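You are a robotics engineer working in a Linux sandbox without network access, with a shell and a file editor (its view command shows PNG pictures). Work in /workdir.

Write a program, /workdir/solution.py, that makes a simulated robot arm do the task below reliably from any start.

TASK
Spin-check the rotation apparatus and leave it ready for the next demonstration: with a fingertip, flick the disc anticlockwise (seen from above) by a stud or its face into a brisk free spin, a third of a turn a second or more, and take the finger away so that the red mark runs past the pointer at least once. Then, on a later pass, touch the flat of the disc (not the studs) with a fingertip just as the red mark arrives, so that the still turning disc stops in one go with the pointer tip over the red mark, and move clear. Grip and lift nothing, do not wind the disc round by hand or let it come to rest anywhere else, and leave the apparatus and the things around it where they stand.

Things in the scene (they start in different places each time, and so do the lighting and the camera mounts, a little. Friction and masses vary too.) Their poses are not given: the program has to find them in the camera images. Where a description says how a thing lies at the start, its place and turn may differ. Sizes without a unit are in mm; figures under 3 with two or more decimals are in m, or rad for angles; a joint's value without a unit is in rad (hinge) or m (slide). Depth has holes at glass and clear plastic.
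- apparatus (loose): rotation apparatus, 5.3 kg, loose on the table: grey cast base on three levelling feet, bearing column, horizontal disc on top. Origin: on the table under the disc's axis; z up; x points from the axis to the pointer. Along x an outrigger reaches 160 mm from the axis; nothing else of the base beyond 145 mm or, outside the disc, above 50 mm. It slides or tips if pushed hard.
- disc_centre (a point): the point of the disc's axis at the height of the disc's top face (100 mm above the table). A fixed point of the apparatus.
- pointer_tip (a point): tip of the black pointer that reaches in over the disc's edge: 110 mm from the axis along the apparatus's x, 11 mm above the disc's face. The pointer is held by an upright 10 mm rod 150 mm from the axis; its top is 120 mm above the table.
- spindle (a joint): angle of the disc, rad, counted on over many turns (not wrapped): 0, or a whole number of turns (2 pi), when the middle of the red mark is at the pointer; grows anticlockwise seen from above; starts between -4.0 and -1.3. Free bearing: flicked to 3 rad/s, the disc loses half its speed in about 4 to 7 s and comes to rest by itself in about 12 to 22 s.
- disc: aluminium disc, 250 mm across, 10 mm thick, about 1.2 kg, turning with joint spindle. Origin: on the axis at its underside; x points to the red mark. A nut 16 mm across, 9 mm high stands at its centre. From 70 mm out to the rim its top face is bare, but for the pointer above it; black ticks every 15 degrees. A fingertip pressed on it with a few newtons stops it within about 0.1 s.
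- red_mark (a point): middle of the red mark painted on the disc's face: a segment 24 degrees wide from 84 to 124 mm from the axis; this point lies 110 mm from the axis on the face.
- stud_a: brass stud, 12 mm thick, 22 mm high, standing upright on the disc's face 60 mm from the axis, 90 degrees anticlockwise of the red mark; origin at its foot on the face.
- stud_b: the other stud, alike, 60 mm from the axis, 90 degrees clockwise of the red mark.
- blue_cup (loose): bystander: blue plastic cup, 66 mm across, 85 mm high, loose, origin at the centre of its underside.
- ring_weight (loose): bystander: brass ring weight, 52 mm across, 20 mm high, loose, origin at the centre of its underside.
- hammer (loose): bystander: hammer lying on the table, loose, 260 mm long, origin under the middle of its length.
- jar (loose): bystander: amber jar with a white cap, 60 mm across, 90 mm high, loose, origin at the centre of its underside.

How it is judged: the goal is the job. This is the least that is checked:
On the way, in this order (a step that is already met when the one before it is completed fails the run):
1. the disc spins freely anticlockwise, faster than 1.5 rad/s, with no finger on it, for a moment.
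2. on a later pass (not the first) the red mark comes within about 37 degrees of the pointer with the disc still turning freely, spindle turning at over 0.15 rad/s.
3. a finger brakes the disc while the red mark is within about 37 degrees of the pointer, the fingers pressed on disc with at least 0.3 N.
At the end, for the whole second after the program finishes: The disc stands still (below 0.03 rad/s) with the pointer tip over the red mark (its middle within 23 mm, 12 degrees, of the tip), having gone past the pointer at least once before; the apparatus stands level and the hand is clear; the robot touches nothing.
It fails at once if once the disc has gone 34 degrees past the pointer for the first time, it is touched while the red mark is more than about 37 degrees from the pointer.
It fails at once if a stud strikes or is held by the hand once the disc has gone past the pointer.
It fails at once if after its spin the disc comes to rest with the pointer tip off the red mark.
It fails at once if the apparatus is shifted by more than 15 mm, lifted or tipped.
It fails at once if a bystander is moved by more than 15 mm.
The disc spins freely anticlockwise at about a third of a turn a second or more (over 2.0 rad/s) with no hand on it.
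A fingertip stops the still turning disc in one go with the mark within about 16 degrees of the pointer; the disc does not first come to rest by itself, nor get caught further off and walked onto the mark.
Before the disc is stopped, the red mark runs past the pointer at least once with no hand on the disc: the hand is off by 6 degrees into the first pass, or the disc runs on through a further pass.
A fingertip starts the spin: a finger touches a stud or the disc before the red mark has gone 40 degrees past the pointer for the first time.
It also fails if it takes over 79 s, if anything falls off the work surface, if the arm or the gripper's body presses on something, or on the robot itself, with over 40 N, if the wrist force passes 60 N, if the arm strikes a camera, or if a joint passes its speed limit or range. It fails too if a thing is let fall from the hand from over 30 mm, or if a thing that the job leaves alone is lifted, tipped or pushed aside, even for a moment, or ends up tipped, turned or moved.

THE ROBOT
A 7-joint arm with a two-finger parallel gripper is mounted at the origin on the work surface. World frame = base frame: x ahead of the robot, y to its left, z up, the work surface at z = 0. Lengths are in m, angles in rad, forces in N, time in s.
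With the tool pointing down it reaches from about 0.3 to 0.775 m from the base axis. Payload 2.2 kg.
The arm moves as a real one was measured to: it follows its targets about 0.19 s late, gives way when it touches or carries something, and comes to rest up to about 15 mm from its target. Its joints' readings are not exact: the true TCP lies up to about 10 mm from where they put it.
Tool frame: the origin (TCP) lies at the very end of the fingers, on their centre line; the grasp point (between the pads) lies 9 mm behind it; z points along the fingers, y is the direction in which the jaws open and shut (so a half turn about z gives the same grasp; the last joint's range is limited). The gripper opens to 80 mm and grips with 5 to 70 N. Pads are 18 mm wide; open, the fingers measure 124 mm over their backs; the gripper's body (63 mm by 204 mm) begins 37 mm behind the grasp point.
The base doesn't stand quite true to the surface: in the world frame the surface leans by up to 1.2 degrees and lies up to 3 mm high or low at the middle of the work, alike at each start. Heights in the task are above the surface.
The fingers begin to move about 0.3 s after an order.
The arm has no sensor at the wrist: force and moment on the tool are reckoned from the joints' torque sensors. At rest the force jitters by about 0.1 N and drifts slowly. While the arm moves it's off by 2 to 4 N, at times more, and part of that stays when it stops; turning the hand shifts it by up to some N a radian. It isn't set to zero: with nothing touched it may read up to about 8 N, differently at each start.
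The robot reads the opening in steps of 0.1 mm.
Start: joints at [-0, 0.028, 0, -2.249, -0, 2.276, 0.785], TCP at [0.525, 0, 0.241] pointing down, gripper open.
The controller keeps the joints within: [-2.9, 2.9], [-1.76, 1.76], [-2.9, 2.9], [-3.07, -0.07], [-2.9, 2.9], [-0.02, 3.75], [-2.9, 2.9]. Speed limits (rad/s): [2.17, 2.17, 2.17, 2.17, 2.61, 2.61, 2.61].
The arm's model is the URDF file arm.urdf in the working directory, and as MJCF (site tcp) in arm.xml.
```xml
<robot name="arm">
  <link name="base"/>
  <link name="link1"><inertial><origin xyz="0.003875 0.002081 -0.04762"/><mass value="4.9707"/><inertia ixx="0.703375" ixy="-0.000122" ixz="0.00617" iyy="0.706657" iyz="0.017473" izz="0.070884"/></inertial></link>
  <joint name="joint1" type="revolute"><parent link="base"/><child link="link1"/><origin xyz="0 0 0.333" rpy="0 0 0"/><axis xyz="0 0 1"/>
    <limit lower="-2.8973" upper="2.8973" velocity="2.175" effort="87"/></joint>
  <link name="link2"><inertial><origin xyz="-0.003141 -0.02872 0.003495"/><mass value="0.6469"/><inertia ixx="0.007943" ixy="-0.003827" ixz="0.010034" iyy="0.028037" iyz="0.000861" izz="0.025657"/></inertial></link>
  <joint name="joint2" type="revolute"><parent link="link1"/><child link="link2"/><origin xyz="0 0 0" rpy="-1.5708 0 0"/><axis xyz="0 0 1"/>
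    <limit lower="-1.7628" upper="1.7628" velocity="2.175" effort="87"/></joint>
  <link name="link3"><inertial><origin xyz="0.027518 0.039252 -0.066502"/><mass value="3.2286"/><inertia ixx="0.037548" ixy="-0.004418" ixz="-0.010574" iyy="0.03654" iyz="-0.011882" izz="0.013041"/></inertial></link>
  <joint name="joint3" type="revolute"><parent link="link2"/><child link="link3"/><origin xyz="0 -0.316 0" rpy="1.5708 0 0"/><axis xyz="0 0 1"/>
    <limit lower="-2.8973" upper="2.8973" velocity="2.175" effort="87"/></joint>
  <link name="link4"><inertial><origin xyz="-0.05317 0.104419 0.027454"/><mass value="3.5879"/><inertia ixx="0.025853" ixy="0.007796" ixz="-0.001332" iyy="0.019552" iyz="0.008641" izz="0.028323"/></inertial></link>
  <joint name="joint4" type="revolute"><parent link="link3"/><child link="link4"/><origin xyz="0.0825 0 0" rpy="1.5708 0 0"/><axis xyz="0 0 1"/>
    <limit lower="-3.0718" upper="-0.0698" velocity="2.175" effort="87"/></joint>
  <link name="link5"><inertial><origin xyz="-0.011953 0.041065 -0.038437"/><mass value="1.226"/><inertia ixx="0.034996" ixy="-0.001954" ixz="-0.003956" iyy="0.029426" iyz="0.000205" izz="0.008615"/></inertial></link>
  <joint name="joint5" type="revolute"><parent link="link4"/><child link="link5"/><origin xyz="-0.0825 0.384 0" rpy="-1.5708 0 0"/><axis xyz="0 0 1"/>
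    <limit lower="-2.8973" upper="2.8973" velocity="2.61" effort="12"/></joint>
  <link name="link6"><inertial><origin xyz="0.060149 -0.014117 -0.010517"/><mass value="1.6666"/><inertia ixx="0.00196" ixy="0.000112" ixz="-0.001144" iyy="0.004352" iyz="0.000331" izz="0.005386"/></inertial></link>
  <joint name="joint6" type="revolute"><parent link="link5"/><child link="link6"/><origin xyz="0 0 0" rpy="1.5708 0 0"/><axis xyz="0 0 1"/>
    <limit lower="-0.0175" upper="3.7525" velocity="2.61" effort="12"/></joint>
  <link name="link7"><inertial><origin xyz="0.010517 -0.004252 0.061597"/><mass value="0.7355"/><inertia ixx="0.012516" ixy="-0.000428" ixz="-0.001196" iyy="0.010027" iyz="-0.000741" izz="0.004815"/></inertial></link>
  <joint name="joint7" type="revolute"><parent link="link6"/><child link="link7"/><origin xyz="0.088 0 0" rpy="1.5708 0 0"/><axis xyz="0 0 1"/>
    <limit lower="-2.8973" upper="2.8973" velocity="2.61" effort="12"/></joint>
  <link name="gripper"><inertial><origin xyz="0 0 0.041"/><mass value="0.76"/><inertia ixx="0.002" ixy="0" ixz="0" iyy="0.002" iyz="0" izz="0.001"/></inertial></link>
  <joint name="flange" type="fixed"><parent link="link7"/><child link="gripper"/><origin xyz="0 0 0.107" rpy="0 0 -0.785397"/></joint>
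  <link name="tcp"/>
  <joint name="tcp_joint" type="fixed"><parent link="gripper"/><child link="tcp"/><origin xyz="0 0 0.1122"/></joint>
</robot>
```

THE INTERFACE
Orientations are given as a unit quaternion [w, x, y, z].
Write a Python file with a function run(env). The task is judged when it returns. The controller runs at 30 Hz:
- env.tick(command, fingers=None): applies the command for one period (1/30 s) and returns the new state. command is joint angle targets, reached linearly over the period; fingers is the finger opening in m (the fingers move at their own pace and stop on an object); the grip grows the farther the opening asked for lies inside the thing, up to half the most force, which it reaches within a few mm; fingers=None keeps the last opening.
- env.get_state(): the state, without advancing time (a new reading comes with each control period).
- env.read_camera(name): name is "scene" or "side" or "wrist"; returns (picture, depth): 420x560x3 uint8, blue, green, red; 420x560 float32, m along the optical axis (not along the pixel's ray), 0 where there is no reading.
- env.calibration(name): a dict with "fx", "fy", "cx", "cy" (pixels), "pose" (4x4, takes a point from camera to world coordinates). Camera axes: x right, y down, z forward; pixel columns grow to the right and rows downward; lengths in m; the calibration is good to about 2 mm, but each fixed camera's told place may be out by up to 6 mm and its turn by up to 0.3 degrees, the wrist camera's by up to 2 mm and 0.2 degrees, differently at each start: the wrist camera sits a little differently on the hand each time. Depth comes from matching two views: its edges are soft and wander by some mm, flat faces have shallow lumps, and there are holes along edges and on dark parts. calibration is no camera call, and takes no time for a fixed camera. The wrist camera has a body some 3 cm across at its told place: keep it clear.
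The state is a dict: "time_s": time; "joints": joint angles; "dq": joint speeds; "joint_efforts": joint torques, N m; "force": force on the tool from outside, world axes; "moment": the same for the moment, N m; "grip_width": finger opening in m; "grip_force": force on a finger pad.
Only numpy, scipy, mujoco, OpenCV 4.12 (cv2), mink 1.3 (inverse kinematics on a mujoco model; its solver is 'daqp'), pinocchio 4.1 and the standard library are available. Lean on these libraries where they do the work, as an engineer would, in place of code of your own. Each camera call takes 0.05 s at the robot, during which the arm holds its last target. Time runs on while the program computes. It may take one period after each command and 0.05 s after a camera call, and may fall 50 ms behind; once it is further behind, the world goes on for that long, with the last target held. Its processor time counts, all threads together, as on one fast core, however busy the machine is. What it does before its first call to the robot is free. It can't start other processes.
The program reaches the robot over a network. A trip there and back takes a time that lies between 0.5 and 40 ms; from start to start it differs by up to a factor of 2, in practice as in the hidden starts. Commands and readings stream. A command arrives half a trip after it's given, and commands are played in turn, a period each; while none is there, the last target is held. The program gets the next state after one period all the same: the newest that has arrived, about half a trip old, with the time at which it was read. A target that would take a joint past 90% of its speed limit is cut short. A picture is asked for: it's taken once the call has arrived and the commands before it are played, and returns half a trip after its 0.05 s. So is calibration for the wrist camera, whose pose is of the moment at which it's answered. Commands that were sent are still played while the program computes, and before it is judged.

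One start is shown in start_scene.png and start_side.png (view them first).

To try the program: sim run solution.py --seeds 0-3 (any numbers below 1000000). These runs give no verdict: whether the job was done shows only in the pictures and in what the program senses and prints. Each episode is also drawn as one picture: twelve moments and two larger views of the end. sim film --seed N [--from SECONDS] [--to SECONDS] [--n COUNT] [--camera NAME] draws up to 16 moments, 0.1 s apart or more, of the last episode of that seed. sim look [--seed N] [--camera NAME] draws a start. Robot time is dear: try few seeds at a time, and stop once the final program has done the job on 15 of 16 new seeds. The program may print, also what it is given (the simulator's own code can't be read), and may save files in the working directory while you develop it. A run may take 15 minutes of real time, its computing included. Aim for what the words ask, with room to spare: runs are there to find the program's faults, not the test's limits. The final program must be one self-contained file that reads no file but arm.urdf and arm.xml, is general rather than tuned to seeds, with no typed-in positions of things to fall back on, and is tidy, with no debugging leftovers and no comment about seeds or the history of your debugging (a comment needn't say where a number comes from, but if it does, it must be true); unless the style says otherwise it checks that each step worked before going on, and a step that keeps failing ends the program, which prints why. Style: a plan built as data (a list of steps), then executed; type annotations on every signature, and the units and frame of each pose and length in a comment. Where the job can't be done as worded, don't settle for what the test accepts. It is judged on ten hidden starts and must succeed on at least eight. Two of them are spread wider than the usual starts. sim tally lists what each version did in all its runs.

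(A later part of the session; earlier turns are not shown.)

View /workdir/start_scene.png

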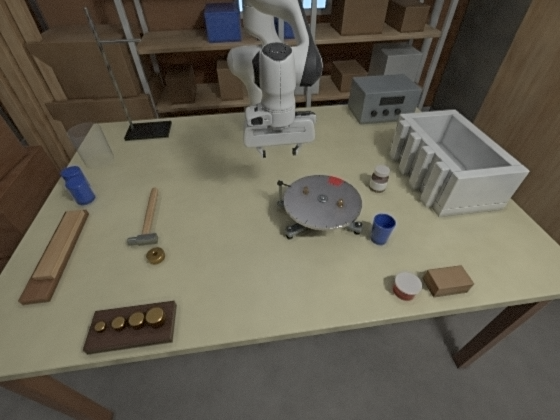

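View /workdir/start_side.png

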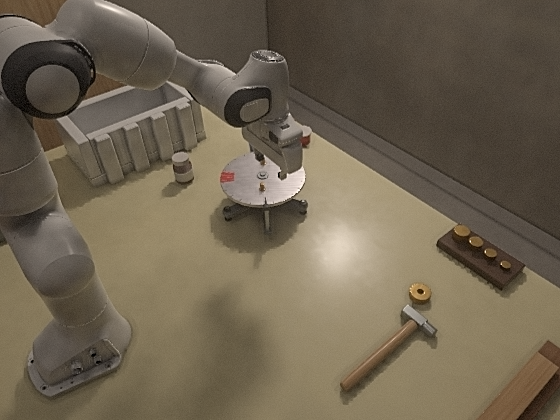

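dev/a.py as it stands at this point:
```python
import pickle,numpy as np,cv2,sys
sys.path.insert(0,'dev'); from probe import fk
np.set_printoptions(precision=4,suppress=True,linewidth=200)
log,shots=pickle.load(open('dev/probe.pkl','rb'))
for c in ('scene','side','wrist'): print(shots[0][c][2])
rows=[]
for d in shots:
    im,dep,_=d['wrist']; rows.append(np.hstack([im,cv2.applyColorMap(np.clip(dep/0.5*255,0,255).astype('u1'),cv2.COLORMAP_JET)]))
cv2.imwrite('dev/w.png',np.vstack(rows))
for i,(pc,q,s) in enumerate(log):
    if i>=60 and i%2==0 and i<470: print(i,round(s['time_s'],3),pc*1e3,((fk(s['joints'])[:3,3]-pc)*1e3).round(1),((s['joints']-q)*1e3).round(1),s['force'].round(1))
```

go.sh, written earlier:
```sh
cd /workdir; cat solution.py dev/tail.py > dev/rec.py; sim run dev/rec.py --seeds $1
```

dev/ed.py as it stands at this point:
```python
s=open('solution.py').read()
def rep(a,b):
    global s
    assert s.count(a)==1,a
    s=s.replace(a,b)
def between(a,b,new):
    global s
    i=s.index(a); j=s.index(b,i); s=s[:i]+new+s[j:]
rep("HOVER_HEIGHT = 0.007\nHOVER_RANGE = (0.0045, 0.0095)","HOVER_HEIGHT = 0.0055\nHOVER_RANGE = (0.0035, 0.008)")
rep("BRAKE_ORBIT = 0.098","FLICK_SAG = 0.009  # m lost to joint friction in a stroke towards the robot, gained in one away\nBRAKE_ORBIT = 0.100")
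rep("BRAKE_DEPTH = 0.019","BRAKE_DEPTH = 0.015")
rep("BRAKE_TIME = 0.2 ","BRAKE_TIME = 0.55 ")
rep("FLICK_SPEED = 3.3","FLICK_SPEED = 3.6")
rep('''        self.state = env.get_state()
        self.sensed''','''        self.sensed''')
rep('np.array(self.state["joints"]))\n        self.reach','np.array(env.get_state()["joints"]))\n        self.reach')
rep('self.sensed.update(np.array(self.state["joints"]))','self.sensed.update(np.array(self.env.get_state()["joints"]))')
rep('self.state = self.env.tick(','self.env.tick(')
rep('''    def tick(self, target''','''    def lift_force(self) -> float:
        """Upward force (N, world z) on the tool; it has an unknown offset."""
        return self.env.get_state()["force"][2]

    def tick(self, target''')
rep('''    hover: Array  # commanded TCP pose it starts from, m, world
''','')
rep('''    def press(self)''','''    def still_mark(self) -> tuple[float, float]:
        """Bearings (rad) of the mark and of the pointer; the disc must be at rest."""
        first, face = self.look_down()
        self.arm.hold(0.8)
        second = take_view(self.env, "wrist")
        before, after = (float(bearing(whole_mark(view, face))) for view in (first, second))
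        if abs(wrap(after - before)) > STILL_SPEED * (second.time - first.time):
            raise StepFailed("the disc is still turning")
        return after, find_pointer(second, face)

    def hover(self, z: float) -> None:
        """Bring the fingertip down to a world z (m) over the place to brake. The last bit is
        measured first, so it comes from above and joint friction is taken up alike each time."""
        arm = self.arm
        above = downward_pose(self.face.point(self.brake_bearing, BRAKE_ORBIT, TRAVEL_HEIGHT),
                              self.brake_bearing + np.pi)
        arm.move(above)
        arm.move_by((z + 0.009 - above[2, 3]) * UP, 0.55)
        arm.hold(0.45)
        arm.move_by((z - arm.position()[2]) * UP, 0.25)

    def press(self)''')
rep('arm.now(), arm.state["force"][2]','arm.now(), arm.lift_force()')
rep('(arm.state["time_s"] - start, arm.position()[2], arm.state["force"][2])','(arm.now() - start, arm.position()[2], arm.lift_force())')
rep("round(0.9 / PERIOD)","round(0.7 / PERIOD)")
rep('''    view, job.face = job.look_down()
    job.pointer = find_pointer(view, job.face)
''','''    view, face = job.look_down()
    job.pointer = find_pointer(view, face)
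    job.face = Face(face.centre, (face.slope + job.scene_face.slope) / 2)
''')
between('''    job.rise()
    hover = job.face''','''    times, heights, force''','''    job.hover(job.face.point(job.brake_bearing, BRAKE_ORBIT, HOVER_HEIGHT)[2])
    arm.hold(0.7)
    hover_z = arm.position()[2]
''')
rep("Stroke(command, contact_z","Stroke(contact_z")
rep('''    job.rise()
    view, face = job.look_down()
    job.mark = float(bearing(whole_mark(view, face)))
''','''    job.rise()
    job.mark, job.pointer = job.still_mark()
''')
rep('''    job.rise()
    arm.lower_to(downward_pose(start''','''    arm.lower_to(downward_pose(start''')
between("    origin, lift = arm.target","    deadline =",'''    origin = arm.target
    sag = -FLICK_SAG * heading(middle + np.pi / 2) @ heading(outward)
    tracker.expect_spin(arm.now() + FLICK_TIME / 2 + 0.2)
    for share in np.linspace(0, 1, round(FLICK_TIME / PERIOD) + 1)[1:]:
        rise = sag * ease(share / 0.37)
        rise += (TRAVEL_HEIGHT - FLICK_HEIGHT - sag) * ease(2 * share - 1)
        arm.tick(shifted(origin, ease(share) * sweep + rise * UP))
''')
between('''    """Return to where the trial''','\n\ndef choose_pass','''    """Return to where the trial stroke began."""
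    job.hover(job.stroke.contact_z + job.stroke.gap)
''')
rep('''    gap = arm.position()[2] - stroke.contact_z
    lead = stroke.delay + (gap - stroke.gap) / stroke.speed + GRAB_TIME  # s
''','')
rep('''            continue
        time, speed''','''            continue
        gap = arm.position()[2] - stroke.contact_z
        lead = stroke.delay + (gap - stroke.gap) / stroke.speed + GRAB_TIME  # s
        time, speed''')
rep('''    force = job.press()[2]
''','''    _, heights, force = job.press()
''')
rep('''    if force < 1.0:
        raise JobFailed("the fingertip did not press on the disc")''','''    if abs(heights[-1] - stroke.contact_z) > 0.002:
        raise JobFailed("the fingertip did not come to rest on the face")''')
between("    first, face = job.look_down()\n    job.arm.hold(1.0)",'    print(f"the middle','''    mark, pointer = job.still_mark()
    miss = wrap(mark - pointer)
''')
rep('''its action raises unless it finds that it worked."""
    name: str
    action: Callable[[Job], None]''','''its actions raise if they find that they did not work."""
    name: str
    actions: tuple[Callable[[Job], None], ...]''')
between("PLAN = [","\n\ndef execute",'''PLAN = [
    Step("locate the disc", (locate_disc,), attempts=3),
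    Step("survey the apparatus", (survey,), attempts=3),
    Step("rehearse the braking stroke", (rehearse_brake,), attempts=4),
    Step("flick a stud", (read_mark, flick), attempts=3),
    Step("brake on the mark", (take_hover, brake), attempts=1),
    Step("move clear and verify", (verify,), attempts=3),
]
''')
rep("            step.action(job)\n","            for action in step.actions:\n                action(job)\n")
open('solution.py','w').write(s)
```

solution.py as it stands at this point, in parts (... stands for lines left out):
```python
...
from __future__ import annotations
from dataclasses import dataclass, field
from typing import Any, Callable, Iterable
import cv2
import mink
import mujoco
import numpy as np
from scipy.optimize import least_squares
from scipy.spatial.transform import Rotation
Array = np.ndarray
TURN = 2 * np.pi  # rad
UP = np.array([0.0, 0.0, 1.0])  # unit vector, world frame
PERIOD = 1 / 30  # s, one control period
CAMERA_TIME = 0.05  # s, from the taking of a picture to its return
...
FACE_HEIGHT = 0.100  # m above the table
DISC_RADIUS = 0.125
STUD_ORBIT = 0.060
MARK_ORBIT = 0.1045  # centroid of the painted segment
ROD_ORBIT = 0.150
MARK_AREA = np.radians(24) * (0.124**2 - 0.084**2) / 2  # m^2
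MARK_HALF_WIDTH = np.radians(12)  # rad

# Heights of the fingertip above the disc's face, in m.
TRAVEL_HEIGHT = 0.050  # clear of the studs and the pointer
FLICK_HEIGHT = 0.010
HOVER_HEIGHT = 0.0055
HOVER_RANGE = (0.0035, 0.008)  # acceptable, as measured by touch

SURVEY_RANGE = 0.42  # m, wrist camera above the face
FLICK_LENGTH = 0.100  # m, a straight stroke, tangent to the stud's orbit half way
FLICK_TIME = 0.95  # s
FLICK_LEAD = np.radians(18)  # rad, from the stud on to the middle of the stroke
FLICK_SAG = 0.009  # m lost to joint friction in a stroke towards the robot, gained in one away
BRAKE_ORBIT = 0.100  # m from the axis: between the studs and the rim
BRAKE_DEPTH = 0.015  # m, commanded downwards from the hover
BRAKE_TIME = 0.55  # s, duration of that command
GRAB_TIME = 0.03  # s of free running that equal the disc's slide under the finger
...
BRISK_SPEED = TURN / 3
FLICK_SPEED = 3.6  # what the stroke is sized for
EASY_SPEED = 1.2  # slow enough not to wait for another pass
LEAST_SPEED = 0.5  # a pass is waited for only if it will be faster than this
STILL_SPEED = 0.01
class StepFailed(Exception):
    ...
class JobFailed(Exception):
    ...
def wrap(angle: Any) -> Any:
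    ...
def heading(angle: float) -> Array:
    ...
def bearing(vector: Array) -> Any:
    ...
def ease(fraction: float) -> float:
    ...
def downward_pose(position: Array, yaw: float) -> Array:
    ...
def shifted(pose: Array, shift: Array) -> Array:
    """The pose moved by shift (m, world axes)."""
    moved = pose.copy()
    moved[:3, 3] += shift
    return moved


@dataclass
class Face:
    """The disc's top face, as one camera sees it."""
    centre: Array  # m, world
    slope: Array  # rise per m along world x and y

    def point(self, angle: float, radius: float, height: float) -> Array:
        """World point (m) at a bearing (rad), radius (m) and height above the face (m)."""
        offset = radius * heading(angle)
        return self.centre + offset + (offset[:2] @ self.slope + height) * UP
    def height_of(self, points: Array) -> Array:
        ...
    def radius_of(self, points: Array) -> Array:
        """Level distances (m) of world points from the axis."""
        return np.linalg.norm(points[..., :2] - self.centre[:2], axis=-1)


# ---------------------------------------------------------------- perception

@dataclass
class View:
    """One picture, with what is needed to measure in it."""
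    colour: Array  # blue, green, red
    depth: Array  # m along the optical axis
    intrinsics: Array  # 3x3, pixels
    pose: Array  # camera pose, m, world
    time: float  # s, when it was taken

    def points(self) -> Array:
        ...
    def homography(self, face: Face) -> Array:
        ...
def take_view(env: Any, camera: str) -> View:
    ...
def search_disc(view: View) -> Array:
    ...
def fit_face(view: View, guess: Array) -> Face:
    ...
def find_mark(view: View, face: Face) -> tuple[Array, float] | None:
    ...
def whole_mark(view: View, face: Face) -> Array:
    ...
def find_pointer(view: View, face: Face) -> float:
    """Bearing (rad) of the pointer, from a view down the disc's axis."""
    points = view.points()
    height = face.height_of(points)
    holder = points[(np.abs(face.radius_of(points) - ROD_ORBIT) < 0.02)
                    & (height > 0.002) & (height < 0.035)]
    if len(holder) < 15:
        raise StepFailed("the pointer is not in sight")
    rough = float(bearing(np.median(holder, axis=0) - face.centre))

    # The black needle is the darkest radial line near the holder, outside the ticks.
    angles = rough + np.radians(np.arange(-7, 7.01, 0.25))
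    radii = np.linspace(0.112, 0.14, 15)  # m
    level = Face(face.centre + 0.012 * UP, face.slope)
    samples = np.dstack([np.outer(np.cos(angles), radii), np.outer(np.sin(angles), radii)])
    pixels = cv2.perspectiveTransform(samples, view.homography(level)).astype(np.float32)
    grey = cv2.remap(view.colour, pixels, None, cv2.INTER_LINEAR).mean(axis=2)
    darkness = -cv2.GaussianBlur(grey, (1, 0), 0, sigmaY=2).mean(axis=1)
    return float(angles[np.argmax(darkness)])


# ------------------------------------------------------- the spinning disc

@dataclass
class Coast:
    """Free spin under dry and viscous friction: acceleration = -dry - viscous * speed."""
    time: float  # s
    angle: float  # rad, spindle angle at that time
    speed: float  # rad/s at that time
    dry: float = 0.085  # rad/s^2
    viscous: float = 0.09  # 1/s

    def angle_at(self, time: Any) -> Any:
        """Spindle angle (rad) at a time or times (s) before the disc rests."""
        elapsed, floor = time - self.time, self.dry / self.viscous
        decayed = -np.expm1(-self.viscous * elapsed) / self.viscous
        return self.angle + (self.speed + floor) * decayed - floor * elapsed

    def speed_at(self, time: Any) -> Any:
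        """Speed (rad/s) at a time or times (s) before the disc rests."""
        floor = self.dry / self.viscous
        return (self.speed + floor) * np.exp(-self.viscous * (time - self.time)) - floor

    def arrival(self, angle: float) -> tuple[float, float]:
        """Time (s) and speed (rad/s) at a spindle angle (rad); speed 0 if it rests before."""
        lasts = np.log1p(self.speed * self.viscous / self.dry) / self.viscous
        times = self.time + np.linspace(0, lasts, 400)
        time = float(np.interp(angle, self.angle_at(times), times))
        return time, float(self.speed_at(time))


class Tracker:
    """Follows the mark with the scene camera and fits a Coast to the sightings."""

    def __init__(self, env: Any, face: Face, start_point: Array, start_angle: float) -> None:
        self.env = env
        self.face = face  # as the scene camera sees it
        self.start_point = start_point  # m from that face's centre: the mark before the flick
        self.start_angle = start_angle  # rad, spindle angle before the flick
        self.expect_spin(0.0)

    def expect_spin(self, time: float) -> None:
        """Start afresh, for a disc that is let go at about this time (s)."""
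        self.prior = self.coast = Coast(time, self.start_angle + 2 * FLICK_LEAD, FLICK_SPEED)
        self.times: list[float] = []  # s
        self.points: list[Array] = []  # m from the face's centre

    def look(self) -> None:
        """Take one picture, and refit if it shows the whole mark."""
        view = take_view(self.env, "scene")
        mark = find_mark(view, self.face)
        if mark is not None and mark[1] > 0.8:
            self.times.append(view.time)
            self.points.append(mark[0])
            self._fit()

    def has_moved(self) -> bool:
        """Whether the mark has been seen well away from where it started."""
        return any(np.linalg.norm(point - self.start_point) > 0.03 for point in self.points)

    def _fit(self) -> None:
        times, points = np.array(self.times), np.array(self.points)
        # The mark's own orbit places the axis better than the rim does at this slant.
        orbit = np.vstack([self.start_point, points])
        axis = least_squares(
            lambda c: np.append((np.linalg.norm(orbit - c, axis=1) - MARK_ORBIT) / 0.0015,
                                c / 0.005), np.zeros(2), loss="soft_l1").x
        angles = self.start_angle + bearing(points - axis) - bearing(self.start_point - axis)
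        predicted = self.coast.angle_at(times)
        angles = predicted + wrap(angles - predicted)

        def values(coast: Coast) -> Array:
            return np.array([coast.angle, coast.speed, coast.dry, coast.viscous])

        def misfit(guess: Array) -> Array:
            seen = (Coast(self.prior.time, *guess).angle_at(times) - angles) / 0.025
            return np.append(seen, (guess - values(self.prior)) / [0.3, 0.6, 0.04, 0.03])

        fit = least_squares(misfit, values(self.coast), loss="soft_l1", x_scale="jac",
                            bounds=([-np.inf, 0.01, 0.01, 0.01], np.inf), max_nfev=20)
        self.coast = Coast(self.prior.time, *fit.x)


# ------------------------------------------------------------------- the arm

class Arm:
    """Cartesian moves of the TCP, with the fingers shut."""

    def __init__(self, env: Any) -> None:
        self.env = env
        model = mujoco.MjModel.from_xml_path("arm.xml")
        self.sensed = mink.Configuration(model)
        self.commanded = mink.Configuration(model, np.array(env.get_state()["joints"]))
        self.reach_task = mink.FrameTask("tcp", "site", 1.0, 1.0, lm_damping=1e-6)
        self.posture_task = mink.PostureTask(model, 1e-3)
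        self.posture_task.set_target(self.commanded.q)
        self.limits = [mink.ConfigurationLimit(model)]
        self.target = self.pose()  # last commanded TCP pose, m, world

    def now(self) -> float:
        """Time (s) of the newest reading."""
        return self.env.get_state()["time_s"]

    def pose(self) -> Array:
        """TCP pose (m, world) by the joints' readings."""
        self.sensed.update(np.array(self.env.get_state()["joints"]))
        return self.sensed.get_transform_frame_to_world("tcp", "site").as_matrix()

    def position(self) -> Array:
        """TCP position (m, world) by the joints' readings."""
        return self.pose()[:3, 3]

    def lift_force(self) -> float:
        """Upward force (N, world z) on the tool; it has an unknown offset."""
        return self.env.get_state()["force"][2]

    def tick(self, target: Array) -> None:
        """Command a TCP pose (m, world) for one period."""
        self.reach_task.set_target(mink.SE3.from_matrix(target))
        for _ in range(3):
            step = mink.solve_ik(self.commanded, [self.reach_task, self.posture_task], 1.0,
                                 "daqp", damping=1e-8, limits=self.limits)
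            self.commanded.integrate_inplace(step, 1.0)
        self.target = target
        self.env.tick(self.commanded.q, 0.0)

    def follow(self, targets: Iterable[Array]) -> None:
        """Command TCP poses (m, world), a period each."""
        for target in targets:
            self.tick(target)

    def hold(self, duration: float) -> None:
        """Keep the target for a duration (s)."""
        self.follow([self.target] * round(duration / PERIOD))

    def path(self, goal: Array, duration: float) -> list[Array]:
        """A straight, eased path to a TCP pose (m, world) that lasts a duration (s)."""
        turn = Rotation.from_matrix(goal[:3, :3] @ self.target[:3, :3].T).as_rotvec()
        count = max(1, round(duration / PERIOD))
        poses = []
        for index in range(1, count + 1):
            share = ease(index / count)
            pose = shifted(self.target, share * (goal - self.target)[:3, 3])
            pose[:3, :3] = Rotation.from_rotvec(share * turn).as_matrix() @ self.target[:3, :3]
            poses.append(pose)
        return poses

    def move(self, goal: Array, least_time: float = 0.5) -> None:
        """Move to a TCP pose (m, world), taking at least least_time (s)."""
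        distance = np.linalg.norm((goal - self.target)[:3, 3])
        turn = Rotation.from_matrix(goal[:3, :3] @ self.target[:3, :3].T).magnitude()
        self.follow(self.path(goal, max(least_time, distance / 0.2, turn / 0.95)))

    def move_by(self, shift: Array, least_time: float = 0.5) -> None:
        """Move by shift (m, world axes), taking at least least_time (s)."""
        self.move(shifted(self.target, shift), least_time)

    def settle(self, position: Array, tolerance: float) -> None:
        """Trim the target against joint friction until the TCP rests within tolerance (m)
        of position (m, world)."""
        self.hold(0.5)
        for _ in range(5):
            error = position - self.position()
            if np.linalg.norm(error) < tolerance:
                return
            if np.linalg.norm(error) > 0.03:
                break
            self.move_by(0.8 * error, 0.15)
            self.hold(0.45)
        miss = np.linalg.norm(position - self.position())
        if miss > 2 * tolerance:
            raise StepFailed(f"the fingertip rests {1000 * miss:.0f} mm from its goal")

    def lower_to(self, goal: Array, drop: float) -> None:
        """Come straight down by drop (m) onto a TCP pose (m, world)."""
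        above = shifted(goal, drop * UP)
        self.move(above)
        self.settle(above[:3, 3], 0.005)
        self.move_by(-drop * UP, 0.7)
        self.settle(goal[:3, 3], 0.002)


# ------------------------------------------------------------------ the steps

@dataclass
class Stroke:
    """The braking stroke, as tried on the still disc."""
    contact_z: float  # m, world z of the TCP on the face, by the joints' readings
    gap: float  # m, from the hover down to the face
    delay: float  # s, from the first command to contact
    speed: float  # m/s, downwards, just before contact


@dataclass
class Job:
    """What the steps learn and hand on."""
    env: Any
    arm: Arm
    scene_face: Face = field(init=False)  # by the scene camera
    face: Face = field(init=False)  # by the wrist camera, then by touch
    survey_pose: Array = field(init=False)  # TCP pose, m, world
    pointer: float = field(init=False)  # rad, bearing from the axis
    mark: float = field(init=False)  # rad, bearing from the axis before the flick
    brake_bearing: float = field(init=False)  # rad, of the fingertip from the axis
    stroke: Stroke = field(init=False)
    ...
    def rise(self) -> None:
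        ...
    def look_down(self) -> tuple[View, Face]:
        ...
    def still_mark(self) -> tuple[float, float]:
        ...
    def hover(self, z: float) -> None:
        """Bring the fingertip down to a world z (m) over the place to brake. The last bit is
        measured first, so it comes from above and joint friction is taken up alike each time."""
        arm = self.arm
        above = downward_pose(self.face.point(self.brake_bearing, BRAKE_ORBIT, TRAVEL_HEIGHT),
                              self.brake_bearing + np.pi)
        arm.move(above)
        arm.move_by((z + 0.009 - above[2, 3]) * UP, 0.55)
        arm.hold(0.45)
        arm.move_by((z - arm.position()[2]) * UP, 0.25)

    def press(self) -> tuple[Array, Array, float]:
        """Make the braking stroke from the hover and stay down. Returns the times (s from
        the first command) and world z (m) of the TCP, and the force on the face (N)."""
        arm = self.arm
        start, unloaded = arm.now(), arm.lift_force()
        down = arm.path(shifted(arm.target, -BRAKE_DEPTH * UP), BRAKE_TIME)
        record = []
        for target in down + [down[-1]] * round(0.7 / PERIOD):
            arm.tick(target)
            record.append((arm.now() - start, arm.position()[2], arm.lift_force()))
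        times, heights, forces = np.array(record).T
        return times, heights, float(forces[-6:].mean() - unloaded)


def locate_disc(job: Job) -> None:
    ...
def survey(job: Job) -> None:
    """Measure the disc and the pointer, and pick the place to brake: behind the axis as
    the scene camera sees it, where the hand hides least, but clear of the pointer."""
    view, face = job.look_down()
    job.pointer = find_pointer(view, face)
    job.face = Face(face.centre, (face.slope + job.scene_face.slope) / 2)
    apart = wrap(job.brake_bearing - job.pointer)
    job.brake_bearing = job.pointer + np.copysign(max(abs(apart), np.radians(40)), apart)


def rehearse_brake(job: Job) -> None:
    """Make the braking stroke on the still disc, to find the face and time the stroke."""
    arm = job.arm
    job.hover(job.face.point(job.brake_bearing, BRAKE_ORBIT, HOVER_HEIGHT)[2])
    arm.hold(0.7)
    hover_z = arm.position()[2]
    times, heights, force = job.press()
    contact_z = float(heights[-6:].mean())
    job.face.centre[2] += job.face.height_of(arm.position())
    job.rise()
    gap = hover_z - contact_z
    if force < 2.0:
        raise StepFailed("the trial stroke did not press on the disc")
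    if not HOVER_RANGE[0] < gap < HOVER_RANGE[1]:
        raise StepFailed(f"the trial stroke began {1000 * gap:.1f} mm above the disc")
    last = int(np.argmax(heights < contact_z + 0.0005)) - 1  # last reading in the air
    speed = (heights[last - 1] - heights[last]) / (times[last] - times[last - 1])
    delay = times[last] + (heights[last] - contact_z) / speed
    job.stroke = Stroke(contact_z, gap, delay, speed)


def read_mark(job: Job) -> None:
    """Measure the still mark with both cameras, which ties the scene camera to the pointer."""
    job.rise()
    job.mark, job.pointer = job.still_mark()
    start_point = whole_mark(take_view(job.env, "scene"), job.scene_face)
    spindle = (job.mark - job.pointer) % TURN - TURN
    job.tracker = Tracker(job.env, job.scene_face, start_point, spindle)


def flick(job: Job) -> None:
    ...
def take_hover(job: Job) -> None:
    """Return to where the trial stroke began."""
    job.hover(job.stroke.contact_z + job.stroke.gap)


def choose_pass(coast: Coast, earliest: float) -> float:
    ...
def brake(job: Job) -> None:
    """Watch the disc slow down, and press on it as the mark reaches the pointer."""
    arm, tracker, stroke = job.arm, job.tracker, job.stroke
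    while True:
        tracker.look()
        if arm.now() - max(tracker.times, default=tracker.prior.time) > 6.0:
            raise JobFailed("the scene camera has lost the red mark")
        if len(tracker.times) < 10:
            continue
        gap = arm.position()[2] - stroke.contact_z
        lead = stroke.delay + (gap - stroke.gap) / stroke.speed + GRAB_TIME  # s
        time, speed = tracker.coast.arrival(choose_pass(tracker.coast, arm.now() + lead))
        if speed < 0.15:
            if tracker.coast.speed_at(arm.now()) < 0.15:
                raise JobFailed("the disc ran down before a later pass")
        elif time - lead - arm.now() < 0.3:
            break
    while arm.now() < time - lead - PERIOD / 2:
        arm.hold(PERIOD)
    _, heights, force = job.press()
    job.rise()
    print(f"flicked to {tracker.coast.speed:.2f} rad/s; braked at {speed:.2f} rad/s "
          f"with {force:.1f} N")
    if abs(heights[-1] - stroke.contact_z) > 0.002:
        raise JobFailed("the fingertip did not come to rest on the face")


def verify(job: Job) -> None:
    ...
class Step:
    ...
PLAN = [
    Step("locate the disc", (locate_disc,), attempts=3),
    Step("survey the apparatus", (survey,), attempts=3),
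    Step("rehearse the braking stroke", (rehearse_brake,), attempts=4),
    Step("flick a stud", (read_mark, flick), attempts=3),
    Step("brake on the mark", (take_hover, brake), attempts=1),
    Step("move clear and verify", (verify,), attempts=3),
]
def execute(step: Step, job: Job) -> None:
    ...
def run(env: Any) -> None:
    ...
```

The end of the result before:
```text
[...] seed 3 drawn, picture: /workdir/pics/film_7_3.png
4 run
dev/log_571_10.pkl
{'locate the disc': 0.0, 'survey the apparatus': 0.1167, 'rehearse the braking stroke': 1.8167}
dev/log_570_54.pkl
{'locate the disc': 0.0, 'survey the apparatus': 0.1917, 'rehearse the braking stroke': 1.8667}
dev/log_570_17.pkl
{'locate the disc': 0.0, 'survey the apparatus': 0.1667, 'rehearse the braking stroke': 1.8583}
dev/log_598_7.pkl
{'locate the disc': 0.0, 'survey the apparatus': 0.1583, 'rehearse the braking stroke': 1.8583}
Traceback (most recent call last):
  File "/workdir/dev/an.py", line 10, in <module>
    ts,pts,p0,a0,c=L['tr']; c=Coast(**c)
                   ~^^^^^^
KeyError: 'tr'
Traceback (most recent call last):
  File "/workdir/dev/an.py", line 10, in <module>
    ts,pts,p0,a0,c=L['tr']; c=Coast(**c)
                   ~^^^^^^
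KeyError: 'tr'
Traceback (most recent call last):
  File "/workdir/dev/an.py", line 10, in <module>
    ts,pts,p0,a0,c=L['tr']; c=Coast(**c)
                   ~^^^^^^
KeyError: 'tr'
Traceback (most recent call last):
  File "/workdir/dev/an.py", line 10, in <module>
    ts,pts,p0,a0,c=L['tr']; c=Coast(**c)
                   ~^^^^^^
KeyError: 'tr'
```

```bash
cd /workdir; cat > dev/sh.py <<'E'
import sys,pickle; sys.path.insert(0,'.')
from solution import *
np.set_printoptions(precision=1,suppress=True,linewidth=200)
L=pickle.load(open(sys.argv[1],'rb')); f=Face(**L['face'])
for t,c,p,F,q in L['ticks'][::2]:
    if float(sys.argv[2])<=t<=float(sys.argv[3]): print(f"{t:.2f} cmd h {f.height_of(c)*1e3:5.1f} | h {f.height_of(p)*1e3:5.1f} r {f.radius_of(p)*1e3:5.1f}",F)
E
python3 dev/sh.py dev/log_571_10.pkl 3 12
```

```text
3.02 cmd h  54.0 | h  68.9 r 106.9 [ 2.7  0.4 -2.1]
3.08 cmd h  53.9 | h  58.4 r 108.3 [ 0.8 -0.1 -1.3]
3.15 cmd h  52.2 | h  52.1 r 108.6 [ 0.8 -0.   1.2]
3.22 cmd h  47.6 | h  49.2 r 108.2 [ 1.7 -1.4  0.9]
3.28 cmd h  40.3 | h  48.7 r 107.4 [ 0.7 -0.3  0.7]
3.35 cmd h  32.1 | h  48.8 r 106.8 [-0.8 -0.5  0.1]
3.42 cmd h  24.9 | h  48.0 r 106.2 [-0.8 -1.6  1.2]
3.48 cmd h  20.2 | h  45.3 r 105.3 [ 2.3 -0.1  2.5]
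3.55 cmd h  18.6 | h  40.3 r 104.7 [-1.1  1.6  1.9]
3.62 cmd h  18.5 | h  33.7 r 104.4 [-0.4 -1.  -0.9]
3.68 cmd h  18.5 | h  27.0 r 104.6 [ 1.7 -1.7  0.4]
3.75 cmd h  18.5 | h  21.5 r 105.0 [1.8 2.2 0.9]
3.82 cmd h  18.5 | h  17.9 r 105.4 [0.7 0.9 1.5]
3.88 cmd h  18.5 | h  16.3 r 105.6 [0.6 0.4 0.5]
3.95 cmd h  18.5 | h  16.1 r 105.5 [1.  1.6 0.9]
4.02 cmd h  18.5 | h  16.2 r 105.4 [1.6 1.9 0.5]
4.08 cmd h  18.4 | h  16.2 r 105.3 [0.3 1.7 1.2]
4.15 cmd h  16.7 | h  16.2 r 105.3 [0.5 1.3 1.1]
4.22 cmd h  13.7 | h  16.2 r 105.3 [0.6 1.5 1.4]
4.28 cmd h  12.0 | h  16.2 r 105.2 [0.1 1.4 1.3]
4.35 cmd h  11.9 | h  16.2 r 105.0 [-0.9  0.4  1.1]
4.42 cmd h  11.9 | h  15.7 r 104.7 [-1.3  0.2  2. ]
4.48 cmd h  11.9 | h  14.8 r 104.7 [-0.2 -0.1  3. ]
4.55 cmd h  11.9 | h  13.8 r 104.7 [ 0.2 -0.8  1.8]
4.62 cmd h  11.9 | h  13.1 r 104.8 [1.1 0.6 1.9]
4.68 cmd h  11.9 | h  12.6 r 104.9 [-0.1  0.9  0.7]
4.75 cmd h  11.9 | h  12.5 r 104.9 [0.  1.1 1.2]
4.82 cmd h  11.9 | h  12.5 r 104.9 [-0.4  1.8  1.7]
4.88 cmd h  11.9 | h  12.5 r 104.9 [-0.5  1.7  1.7]
4.95 cmd h  11.9 | h  12.5 r 104.9 [-0.6  1.7  1.6]
5.02 cmd h  11.9 | h  12.5 r 104.9 [-0.6  1.7  1.4]
5.08 cmd h  11.6 | h  12.5 r 104.9 [-0.4  1.6  1.4]
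5.15 cmd h  10.3 | h  12.5 r 104.9 [-0.4  1.7  1.3]
5.22 cmd h   7.7 | h  12.5 r 104.8 [-0.5  1.8  1.1]
5.28 cmd h   4.4 | h  12.4 r 104.8 [-0.1  2.1  1.1]
5.35 cmd h   1.0 | h  11.9 r 104.6 [0.4 0.9 0.9]
5.42 cmd h  -1.6 | h  10.7 r 104.4 [ 1.2 -0.8  1.1]
5.48 cmd h  -2.9 | h   8.5 r 104.3 [ 1.4 -1.   2. ]
5.55 cmd h  -3.1 | h   5.6 r 104.3 [1.9 0.3 1.5]
5.62 cmd h  -3.1 | h   2.4 r 104.5 [ 2.3 -0.8 -0.5]
5.68 cmd h  -3.1 | h  -0.2 r 104.7 [-8.6 -0.4 29.3]
5.75 cmd h  -3.1 | h   0.1 r 104.6 [ 1.7 -0.3  4.8]
5.82 cmd h  -3.1 | h   0.1 r 104.6 [ 2.4 -0.4  4.8]
5.88 cmd h  -3.1 | h   0.1 r 104.6 [ 2.1 -0.2  4. ]
5.95 cmd h  -3.1 | h   0.1 r 104.6 [ 1.8 -0.3  3.9]
6.02 cmd h  -3.1 | h   0.1 r 104.6 [1.5 0.4 4.2]
6.08 cmd h  -3.1 | h   0.1 r 104.6 [1.3 0.4 4.1]
6.15 cmd h  -3.1 | h   0.1 r 104.6 [1.4 0.6 4.2]
6.22 cmd h  -3.1 | h   0.1 r 104.6 [1.3 0.5 4.4]
6.28 cmd h  -3.1 | h   0.1 r 104.6 [1.6 0.5 4.4]
6.35 cmd h  -2.3 | h   0.1 r 104.6 [1.5 0.6 4.3]
6.42 cmd h   0.3 | h   0.1 r 104.6 [1.5 0.5 4.3]
6.48 cmd h   5.0 | h   0.1 r 104.6 [1.4 0.6 4.5]
6.55 cmd h  11.5 | h   0.1 r 104.6 [1.5 0.6 4.4]
6.62 cmd h  19.3 | h   0.2 r 104.5 [2.  0.8 3.5]
6.68 cmd h  27.6 | h   0.8 r 104.1 [ 0.2 -0.2  1.3]
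6.75 cmd h  35.5 | h   2.8 r 102.6 [ 1.3  0.  -0.3]
6.82 cmd h  42.0 | h   6.7 r 100.9 [ 0.3 -0.6 -1.1]
6.88 cmd h  46.7 | h  12.6 r  99.6 [ 1.5  1.  -1.4]
6.95 cmd h  49.2 | h  19.9 r  98.7 [ 0.8 -1.2 -1.6]
7.02 cmd h  50.1 | h  27.6 r  98.0 [ 0.8 -1.6 -0.1]
7.08 cmd h  50.1 | h  34.7 r  97.7 [ 0.8 -1.   0.1]
7.15 cmd h  50.1 | h  40.3 r  97.6 [ 2.   0.9 -0.9]
7.22 cmd h  50.1 | h  43.9 r  97.5 [ 2.8  0.8 -1.2]
7.28 cmd h  50.1 | h  45.6 r  97.5 [ 0.5 -1.4 -0.4]
7.35 cmd h  50.1 | h  45.8 r  97.6 [-0.1 -0.7 -2. ]
7.42 cmd h  50.1 | h  45.7 r  97.7 [-0.3 -0.5 -1.7]
7.48 cmd h  50.1 | h  45.7 r  97.8 [-0.6 -1.  -2.4]
7.55 cmd h  50.1 | h  45.7 r  97.8 [-0.1 -1.  -2.2]
7.62 cmd h  49.5 | h  45.7 r  97.8 [ 0.  -1.1 -1.8]
7.68 cmd h  46.4 | h  45.7 r  97.8 [ 0.1 -0.8 -1.5]
7.75 cmd h  40.3 | h  45.7 r  97.8 [ 0.2 -0.9 -1.7]
7.82 cmd h  32.3 | h  45.6 r  97.9 [ 0.8 -0.8 -1.2]
7.88 cmd h  24.4 | h  44.9 r  98.6 [ 2.  -0.2 -0.7]
7.95 cmd h  18.3 | h  42.5 r 100.1 [2.6 0.3 1.6]
8.02 cmd h  15.2 | h  38.2 r 101.8 [ 2.  -1.2  3.5]
8.08 cmd h  14.6 | h  32.4 r 102.8 [ 0.8 -0.1  1.8]
8.15 cmd h  14.6 | h  25.9 r 103.5 [ 2.4  1.  -0.8]
8.22 cmd h  14.6 | h  20.1 r 104.0 [ 1.2  0.9 -0.5]
8.28 cmd h  14.6 | h  15.9 r 104.4 [1.2 0.7 0.1]
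8.35 cmd h  14.6 | h  13.4 r 104.8 [ 1.3 -0.7  1. ]
8.42 cmd h  14.6 | h  12.6 r 104.8 [ 1.5 -1.5  0.1]
8.48 cmd h  14.6 | h  12.7 r 104.8 [ 0.7 -0.6  0.2]
8.55 cmd h  14.6 | h  12.7 r 104.7 [ 0.7 -0.7 -0.4]
8.62 cmd h  13.9 | h  12.7 r 104.6 [ 1.   0.  -0.6]
8.68 cmd h  11.1 | h  12.7 r 104.6 [ 1.1  0.2 -0.5]
8.75 cmd h   8.3 | h  12.7 r 104.6 [ 0.8  0.6 -0.4]
8.82 cmd h   7.6 | h  12.7 r 104.4 [ 1.2  0.2 -0.4]
8.88 cmd h   7.6 | h  12.4 r 104.2 [0.8 0.3 0.3]
8.95 cmd h   7.6 | h  11.4 r 104.0 [2.  1.1 0.6]
9.02 cmd h   7.6 | h  10.3 r 104.1 [1.5 0.5 1. ]
9.08 cmd h   7.6 | h   9.3 r 104.2 [0.7 1.5 0.6]
9.15 cmd h   7.6 | h   8.6 r 104.3 [ 0.  -0.5  1.3]
9.22 cmd h   7.6 | h   8.2 r 104.3 [-0.5 -0.2  1.3]
9.28 cmd h   7.6 | h   8.2 r 104.3 [-0.3 -0.2  1.6]
9.35 cmd h   7.6 | h   8.2 r 104.3 [-0.7  0.1  1.5]
9.42 cmd h   7.6 | h   8.2 r 104.3 [-0.6 -0.1  1.4]
9.48 cmd h   7.6 | h   8.2 r 104.3 [-0.7 -0.   1.5]
9.55 cmd h   7.6 | h   8.2 r 104.3 [-0.6  0.   1.6]
9.62 cmd h   6.9 | h   8.2 r 104.3 [-0.5 -0.1  1.5]
9.68 cmd h   4.9 | h   8.2 r 104.3 [-0.5  0.1  1.4]
9.75 cmd h   1.8 | h   8.2 r 104.2 [-0.2 -0.2  1.7]
9.82 cmd h  -1.7 | h   8.0 r 104.1 [0.2 0.3 1.4]
9.88 cmd h  -4.7 | h   7.2 r 104.0 [ 0.6 -0.2  2.5]
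9.95 cmd h  -6.7 | h   5.5 r 103.8 [1.8 0.6 3.8]
10.02 cmd h  -7.4 | h   2.9 r 103.8 [1.6 1.4 2.7]
10.08 cmd h  -7.4 | h  -0.2 r 103.9 [-9.1  0.7 30.2]
10.15 cmd h  -7.4 | h  -0.0 r 103.8 [-1.3 -0.6  7.6]
10.22 cmd h  -7.4 | h   0.0 r 103.8 [-1.3 -1.   6.7]
10.28 cmd h  -7.4 | h   0.0 r 103.8 [-1.4 -1.4  6.7]
10.35 cmd h  -7.4 | h   0.0 r 103.8 [-2.1 -1.3  6.6]
10.42 cmd h  -7.4 | h   0.0 r 103.8 [-2.6 -0.8  6.3]
10.48 cmd h  -7.4 | h   0.0 r 103.8 [-2.7 -0.8  6.3]
10.55 cmd h  -7.4 | h   0.0 r 103.8 [-2.5 -0.6  6.2]
10.62 cmd h  -7.4 | h   0.0 r 103.8 [-2.7 -0.6  6.3]
10.68 cmd h  -7.4 | h   0.0 r 103.8 [-2.5 -0.5  6.2]
10.75 cmd h  -7.4 | h   0.0 r 103.8 [-2.4 -0.6  6.2]
10.82 cmd h  -7.1 | h   0.0 r 103.8 [-2.3 -0.6  6.3]
10.88 cmd h  -5.4 | h   0.0 r 103.8 [-2.5 -0.6  6.3]
10.95 cmd h  -1.5 | h   0.0 r 103.8 [-2.6 -0.4  6.2]
11.02 cmd h   4.6 | h   0.0 r 103.8 [-2.5 -0.5  6.3]
11.08 cmd h  12.5 | h   0.0 r 103.8 [-2.1 -0.4  5.5]
11.15 cmd h  21.3 | h   0.2 r 103.7 [-0.5 -1.1  1.3]
11.22 cmd h  30.1 | h   0.8 r 103.3 [ 0.3 -2.1  0.1]
11.28 cmd h  38.0 | h   3.1 r 101.9 [ 0.3 -1.4 -2.8]
11.35 cmd h  44.1 | h   7.6 r 100.5 [-0.7  1.2 -2.3]
11.42 cmd h  48.0 | h  14.1 r  99.3 [ 0.4  0.3 -2.1]
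11.48 cmd h  49.7 | h  22.0 r  98.4 [-1.4  0.6 -2.3]
11.55 cmd h  50.0 | h  30.0 r  97.8 [ 2.2 -0.9  0.4]
11.62 cmd h  50.0 | h  36.9 r  97.6 [ 1.8 -0.5 -0.3]
11.68 cmd h  50.0 | h  42.0 r  97.5 [ 0.5 -0.4 -1.8]
11.75 cmd h  50.0 | h  44.9 r  97.4 [ 1.6 -0.1 -1.2]
11.82 cmd h  50.0 | h  45.9 r  97.4 [ 0.5 -0.8 -1.1]
11.88 cmd h  50.0 | h  45.9 r  97.6 [ 0.9 -0.4 -1.7]
11.95 cmd h  50.0 | h  45.9 r  97.7 [ 1.9  0.4 -1.7]
```

```bash
cd /workdir; cat > dev/ed2.py <<'E'
exec(open('dev/ed.py').read().split('rep("HOVER')[0])
rep("HOVER_RANGE = (0.0035, 0.008)  # acceptable, as measured by touch","TRIAL_RANGE = (0.004, 0.0125)  # from within it, the trial stroke both runs free and lands")
between('''    """The braking stroke, as tried''','\n\n@dataclass\nclass Job','''    """The braking stroke, as tried on the still disc."""
    hover_z: float  # m, world z to command for a hover at HOVER_HEIGHT
    contact_z: float  # m, world z of the TCP on the face, by the joints' readings
    delay: float  # s, from the first command until it has come down by HOVER_HEIGHT
    speed: float  # m/s, downwards at that moment

    def time_to_contact(self, z: float) -> float:
        """Time (s) the stroke takes to land from a hover read at this world z (m)."""
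        return self.delay + (z - self.contact_z - HOVER_HEIGHT) / self.speed
''')
between('''        """Bring the fingertip down to a world z''','''        arm = self.arm
        above''','''        """Command the fingertip down to a world z (m) over the place to brake. The last bit
        is slow, so it does not overshoot and joint friction is taken up alike each time."""
''')
rep('''        arm.move_by((z + 0.009 - above[2, 3]) * UP, 0.55)
        arm.hold(0.45)
        arm.move_by((z - arm.position()[2]) * UP, 0.25)
''','''        last_bit = 0.010  # m
        arm.move_by((z + last_bit - above[2, 3]) * UP, 0.55)
        arm.hold(0.2)
        arm.move_by(-last_bit * UP, 0.5)
''')
between('''    arm = job.arm
    job.hover(''','\n\ndef read_mark','''    arm = job.arm
    job.hover(job.trial_z)
    arm.hold(0.7)
    start_z = arm.position()[2]
    times, heights, force = job.press()
    contact_z = float(heights[-6:].mean())
    job.face.centre[2] += job.face.height_of(arm.position())
    job.rise()
    gap = start_z - contact_z
    hover_z = job.trial_z - gap + HOVER_HEIGHT
    job.trial_z = hover_z + 0.002
    if not TRIAL_RANGE[0] < gap < TRIAL_RANGE[1]:
        raise StepFailed(f"the trial stroke went down {1000 * gap:.1f} mm")
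    if force < 1.5:
        raise StepFailed("the trial stroke did not press on the disc")
    descent = start_z - heights
    last = int(np.argmax(descent > min(HOVER_HEIGHT, gap - 0.0005))) - 1  # still in the air
    speed = (descent[last] - descent[last - 2]) / (times[last] - times[last - 2])
    delay = times[last] + (HOVER_HEIGHT - descent[last]) / speed
    job.stroke = Stroke(hover_z, contact_z, delay, speed)
''')
rep('''    stroke: Stroke = field''','''    trial_z: float = field(init=False)  # m, world z to command before the next trial stroke
    stroke: Stroke = field''')
rep('''np.radians(40)), apart)
''','''np.radians(40)), apart)
    job.trial_z = job.face.point(job.brake_bearing, BRAKE_ORBIT, HOVER_HEIGHT)[2]
''')
rep('''    """Return to where the trial stroke began."""
    job.hover(job.stroke.contact_z + job.stroke.gap)''','''    """Wait just above the place where the trial stroke landed."""
    job.hover(job.stroke.hover_z)''')
rep('''        gap = arm.position()[2] - stroke.contact_z
        lead = stroke.delay + (gap - stroke.gap) / stroke.speed + GRAB_TIME  # s''','''        lead = stroke.time_to_contact(arm.position()[2]) + GRAB_TIME  # s''')
open('solution.py','w').write(s)
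E
python3 dev/ed2.py; bash dev/go.sh 0-1; for f in $(ls -t dev/log_* | head -2); do echo $f; python3 dev/an.py $f; done
```

```text
seed 0: ran (26.68 s, 0.05 s of it while the program computed)
  peaks (forces smoothed over 0.04 s; joint_speed as a share of its limit): {'wrist_N': 14.96, 'joint_speed': 0.51}
  printed:
    flicked to 3.41 rad/s; braked at 1.64 rad/s with 6.4 N
    the middle of the mark stands -4.4 degrees from the pointer
    done
    [('locate t', 0.0), ('survey t', 0.1), ('rehearse', 1.8), ('flick a ', 7.0), ('brake on', 15.7), ('move cle', 22.4)]
    centre [0.6064 0.002  0.1049] ptr -1.6530908444962185
    {'hover_z': 0.1091, 'contact_z': 0.1037, 'delay': 0.4988, 'speed': 0.0352}
    start -1.81 {'time': 15.067, 'angle': -1.689, 'speed': 3.405, 'dry': 0.079, 'viscous': 0.091} 36
    dev/log_598_7.pkl
seed 1: ran (27.44 s, 0.1 s of it while the program computed)
  peaks (forces smoothed over 0.04 s; joint_speed as a share of its limit): {'wrist_N': 16.5, 'joint_speed': 0.64}
  printed:
    flicked to 3.71 rad/s; braked at 1.76 rad/s with 6.2 N
    the middle of the mark stands -5.6 degrees from the pointer
    done
    [('locate t', 0.0), ('survey t', 0.2), ('rehearse', 1.8), ('flick a ', 7.0), ('brake on', 16.5), ('move cle', 23.1)]
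    centre [0.5683 0.0135 0.1047] ptr -1.221832316592761
    {'hover_z': 0.1086, 'contact_z': 0.1033, 'delay': 0.5126, 'speed': 0.0379}
    start -3.17 {'time': 15.733, 'angle': -2.976, 'speed': 3.709, 'dry': 0.086, 'viscous': 0.093} 16
    dev/log_570_17.pkl
seed 0 drawn, picture: /workdir/pics/film_9_0.png
seed 1 drawn, picture: /workdir/pics/film_9_1.png
2 run
dev/log_598_7.pkl
{'locate the disc': 0.0, 'survey the apparatus': 0.1, 'rehearse the braking stroke': 1.7917, 'flick a stud': 6.9917, 'brake on the mark': 15.725, 'move clear and verify': 22.3917}
axis [-5.   1.6] rad 103.26854202067551 0.5266254417671411
[-0.7  0.8 -1.2  1.1 -0.3  0.2  1.3 -0.   0.6  0.4  0.2 -0.3 -0.8  0.4 -0.8 -0.7 -0.6 -0.6  0.5 -0.5 -0.4 -0.3 -0.2  0.7 -0.2 -0.4 -0.3 -0.3  0.8 -0.4  0.6 -0.4 -0.5  0.6  0.1  0.3]
[0.3 0.4 0.5 0.5 0.6 2.4 2.5 2.6 2.7 2.7 2.8 2.9 3.  3.  3.1 3.2 3.3 3.4 3.4 3.5 3.6 3.7 3.8 3.8 3.9 4.  4.1 4.2 4.2 4.3 4.4 4.5 4.5 4.6 4.7 4.8]
39 36
flick h [9.2 9.3 9.3 9.3 9.3 9.3 9.3 9.1 8.8 8.8 9.2] 
 r [77.8 77.9 77.9 77.9 77.9 78.  77.7 75.6 72.1 68.8 67.4] F 11.697661109558593
hover min h 5.599658506039528 r 103.50092052441882 rawF 30.979322069256376
dev/log_570_17.pkl
{'locate the disc': 0.0, 'survey the apparatus': 0.1583, 'rehearse the braking stroke': 1.8417, 'flick a stud': 7.0417, 'brake on the mark': 16.525, 'move clear and verify': 23.0917}
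axis [-5.5  2. ] rad 103.94241345795899 0.9134063164190537
[-0.8  0.9 -0.8  0.9  0.2  0.2  1.6 -0.6  0.3  0.1 -1.1 -0.  -1.   1.4 -0.  -0.2]
[0.4 0.5 0.6 0.7 0.7 2.9 3.  3.1 3.1 3.2 3.3 3.4 3.5 4.6 5.  5.1]
32 16
flick h [9.5 9.5 9.6 9.6 9.6 9.6 9.6 9.4 8.6 8.2 8.4] 
 r [77.6 77.7 77.7 77.8 77.8 77.7 77.6 77.  75.3 74.  73.3] F 6.604996287418014
hover min h 11.659705333906414 r 103.82011095437082 rawF 28.130281246152634
```

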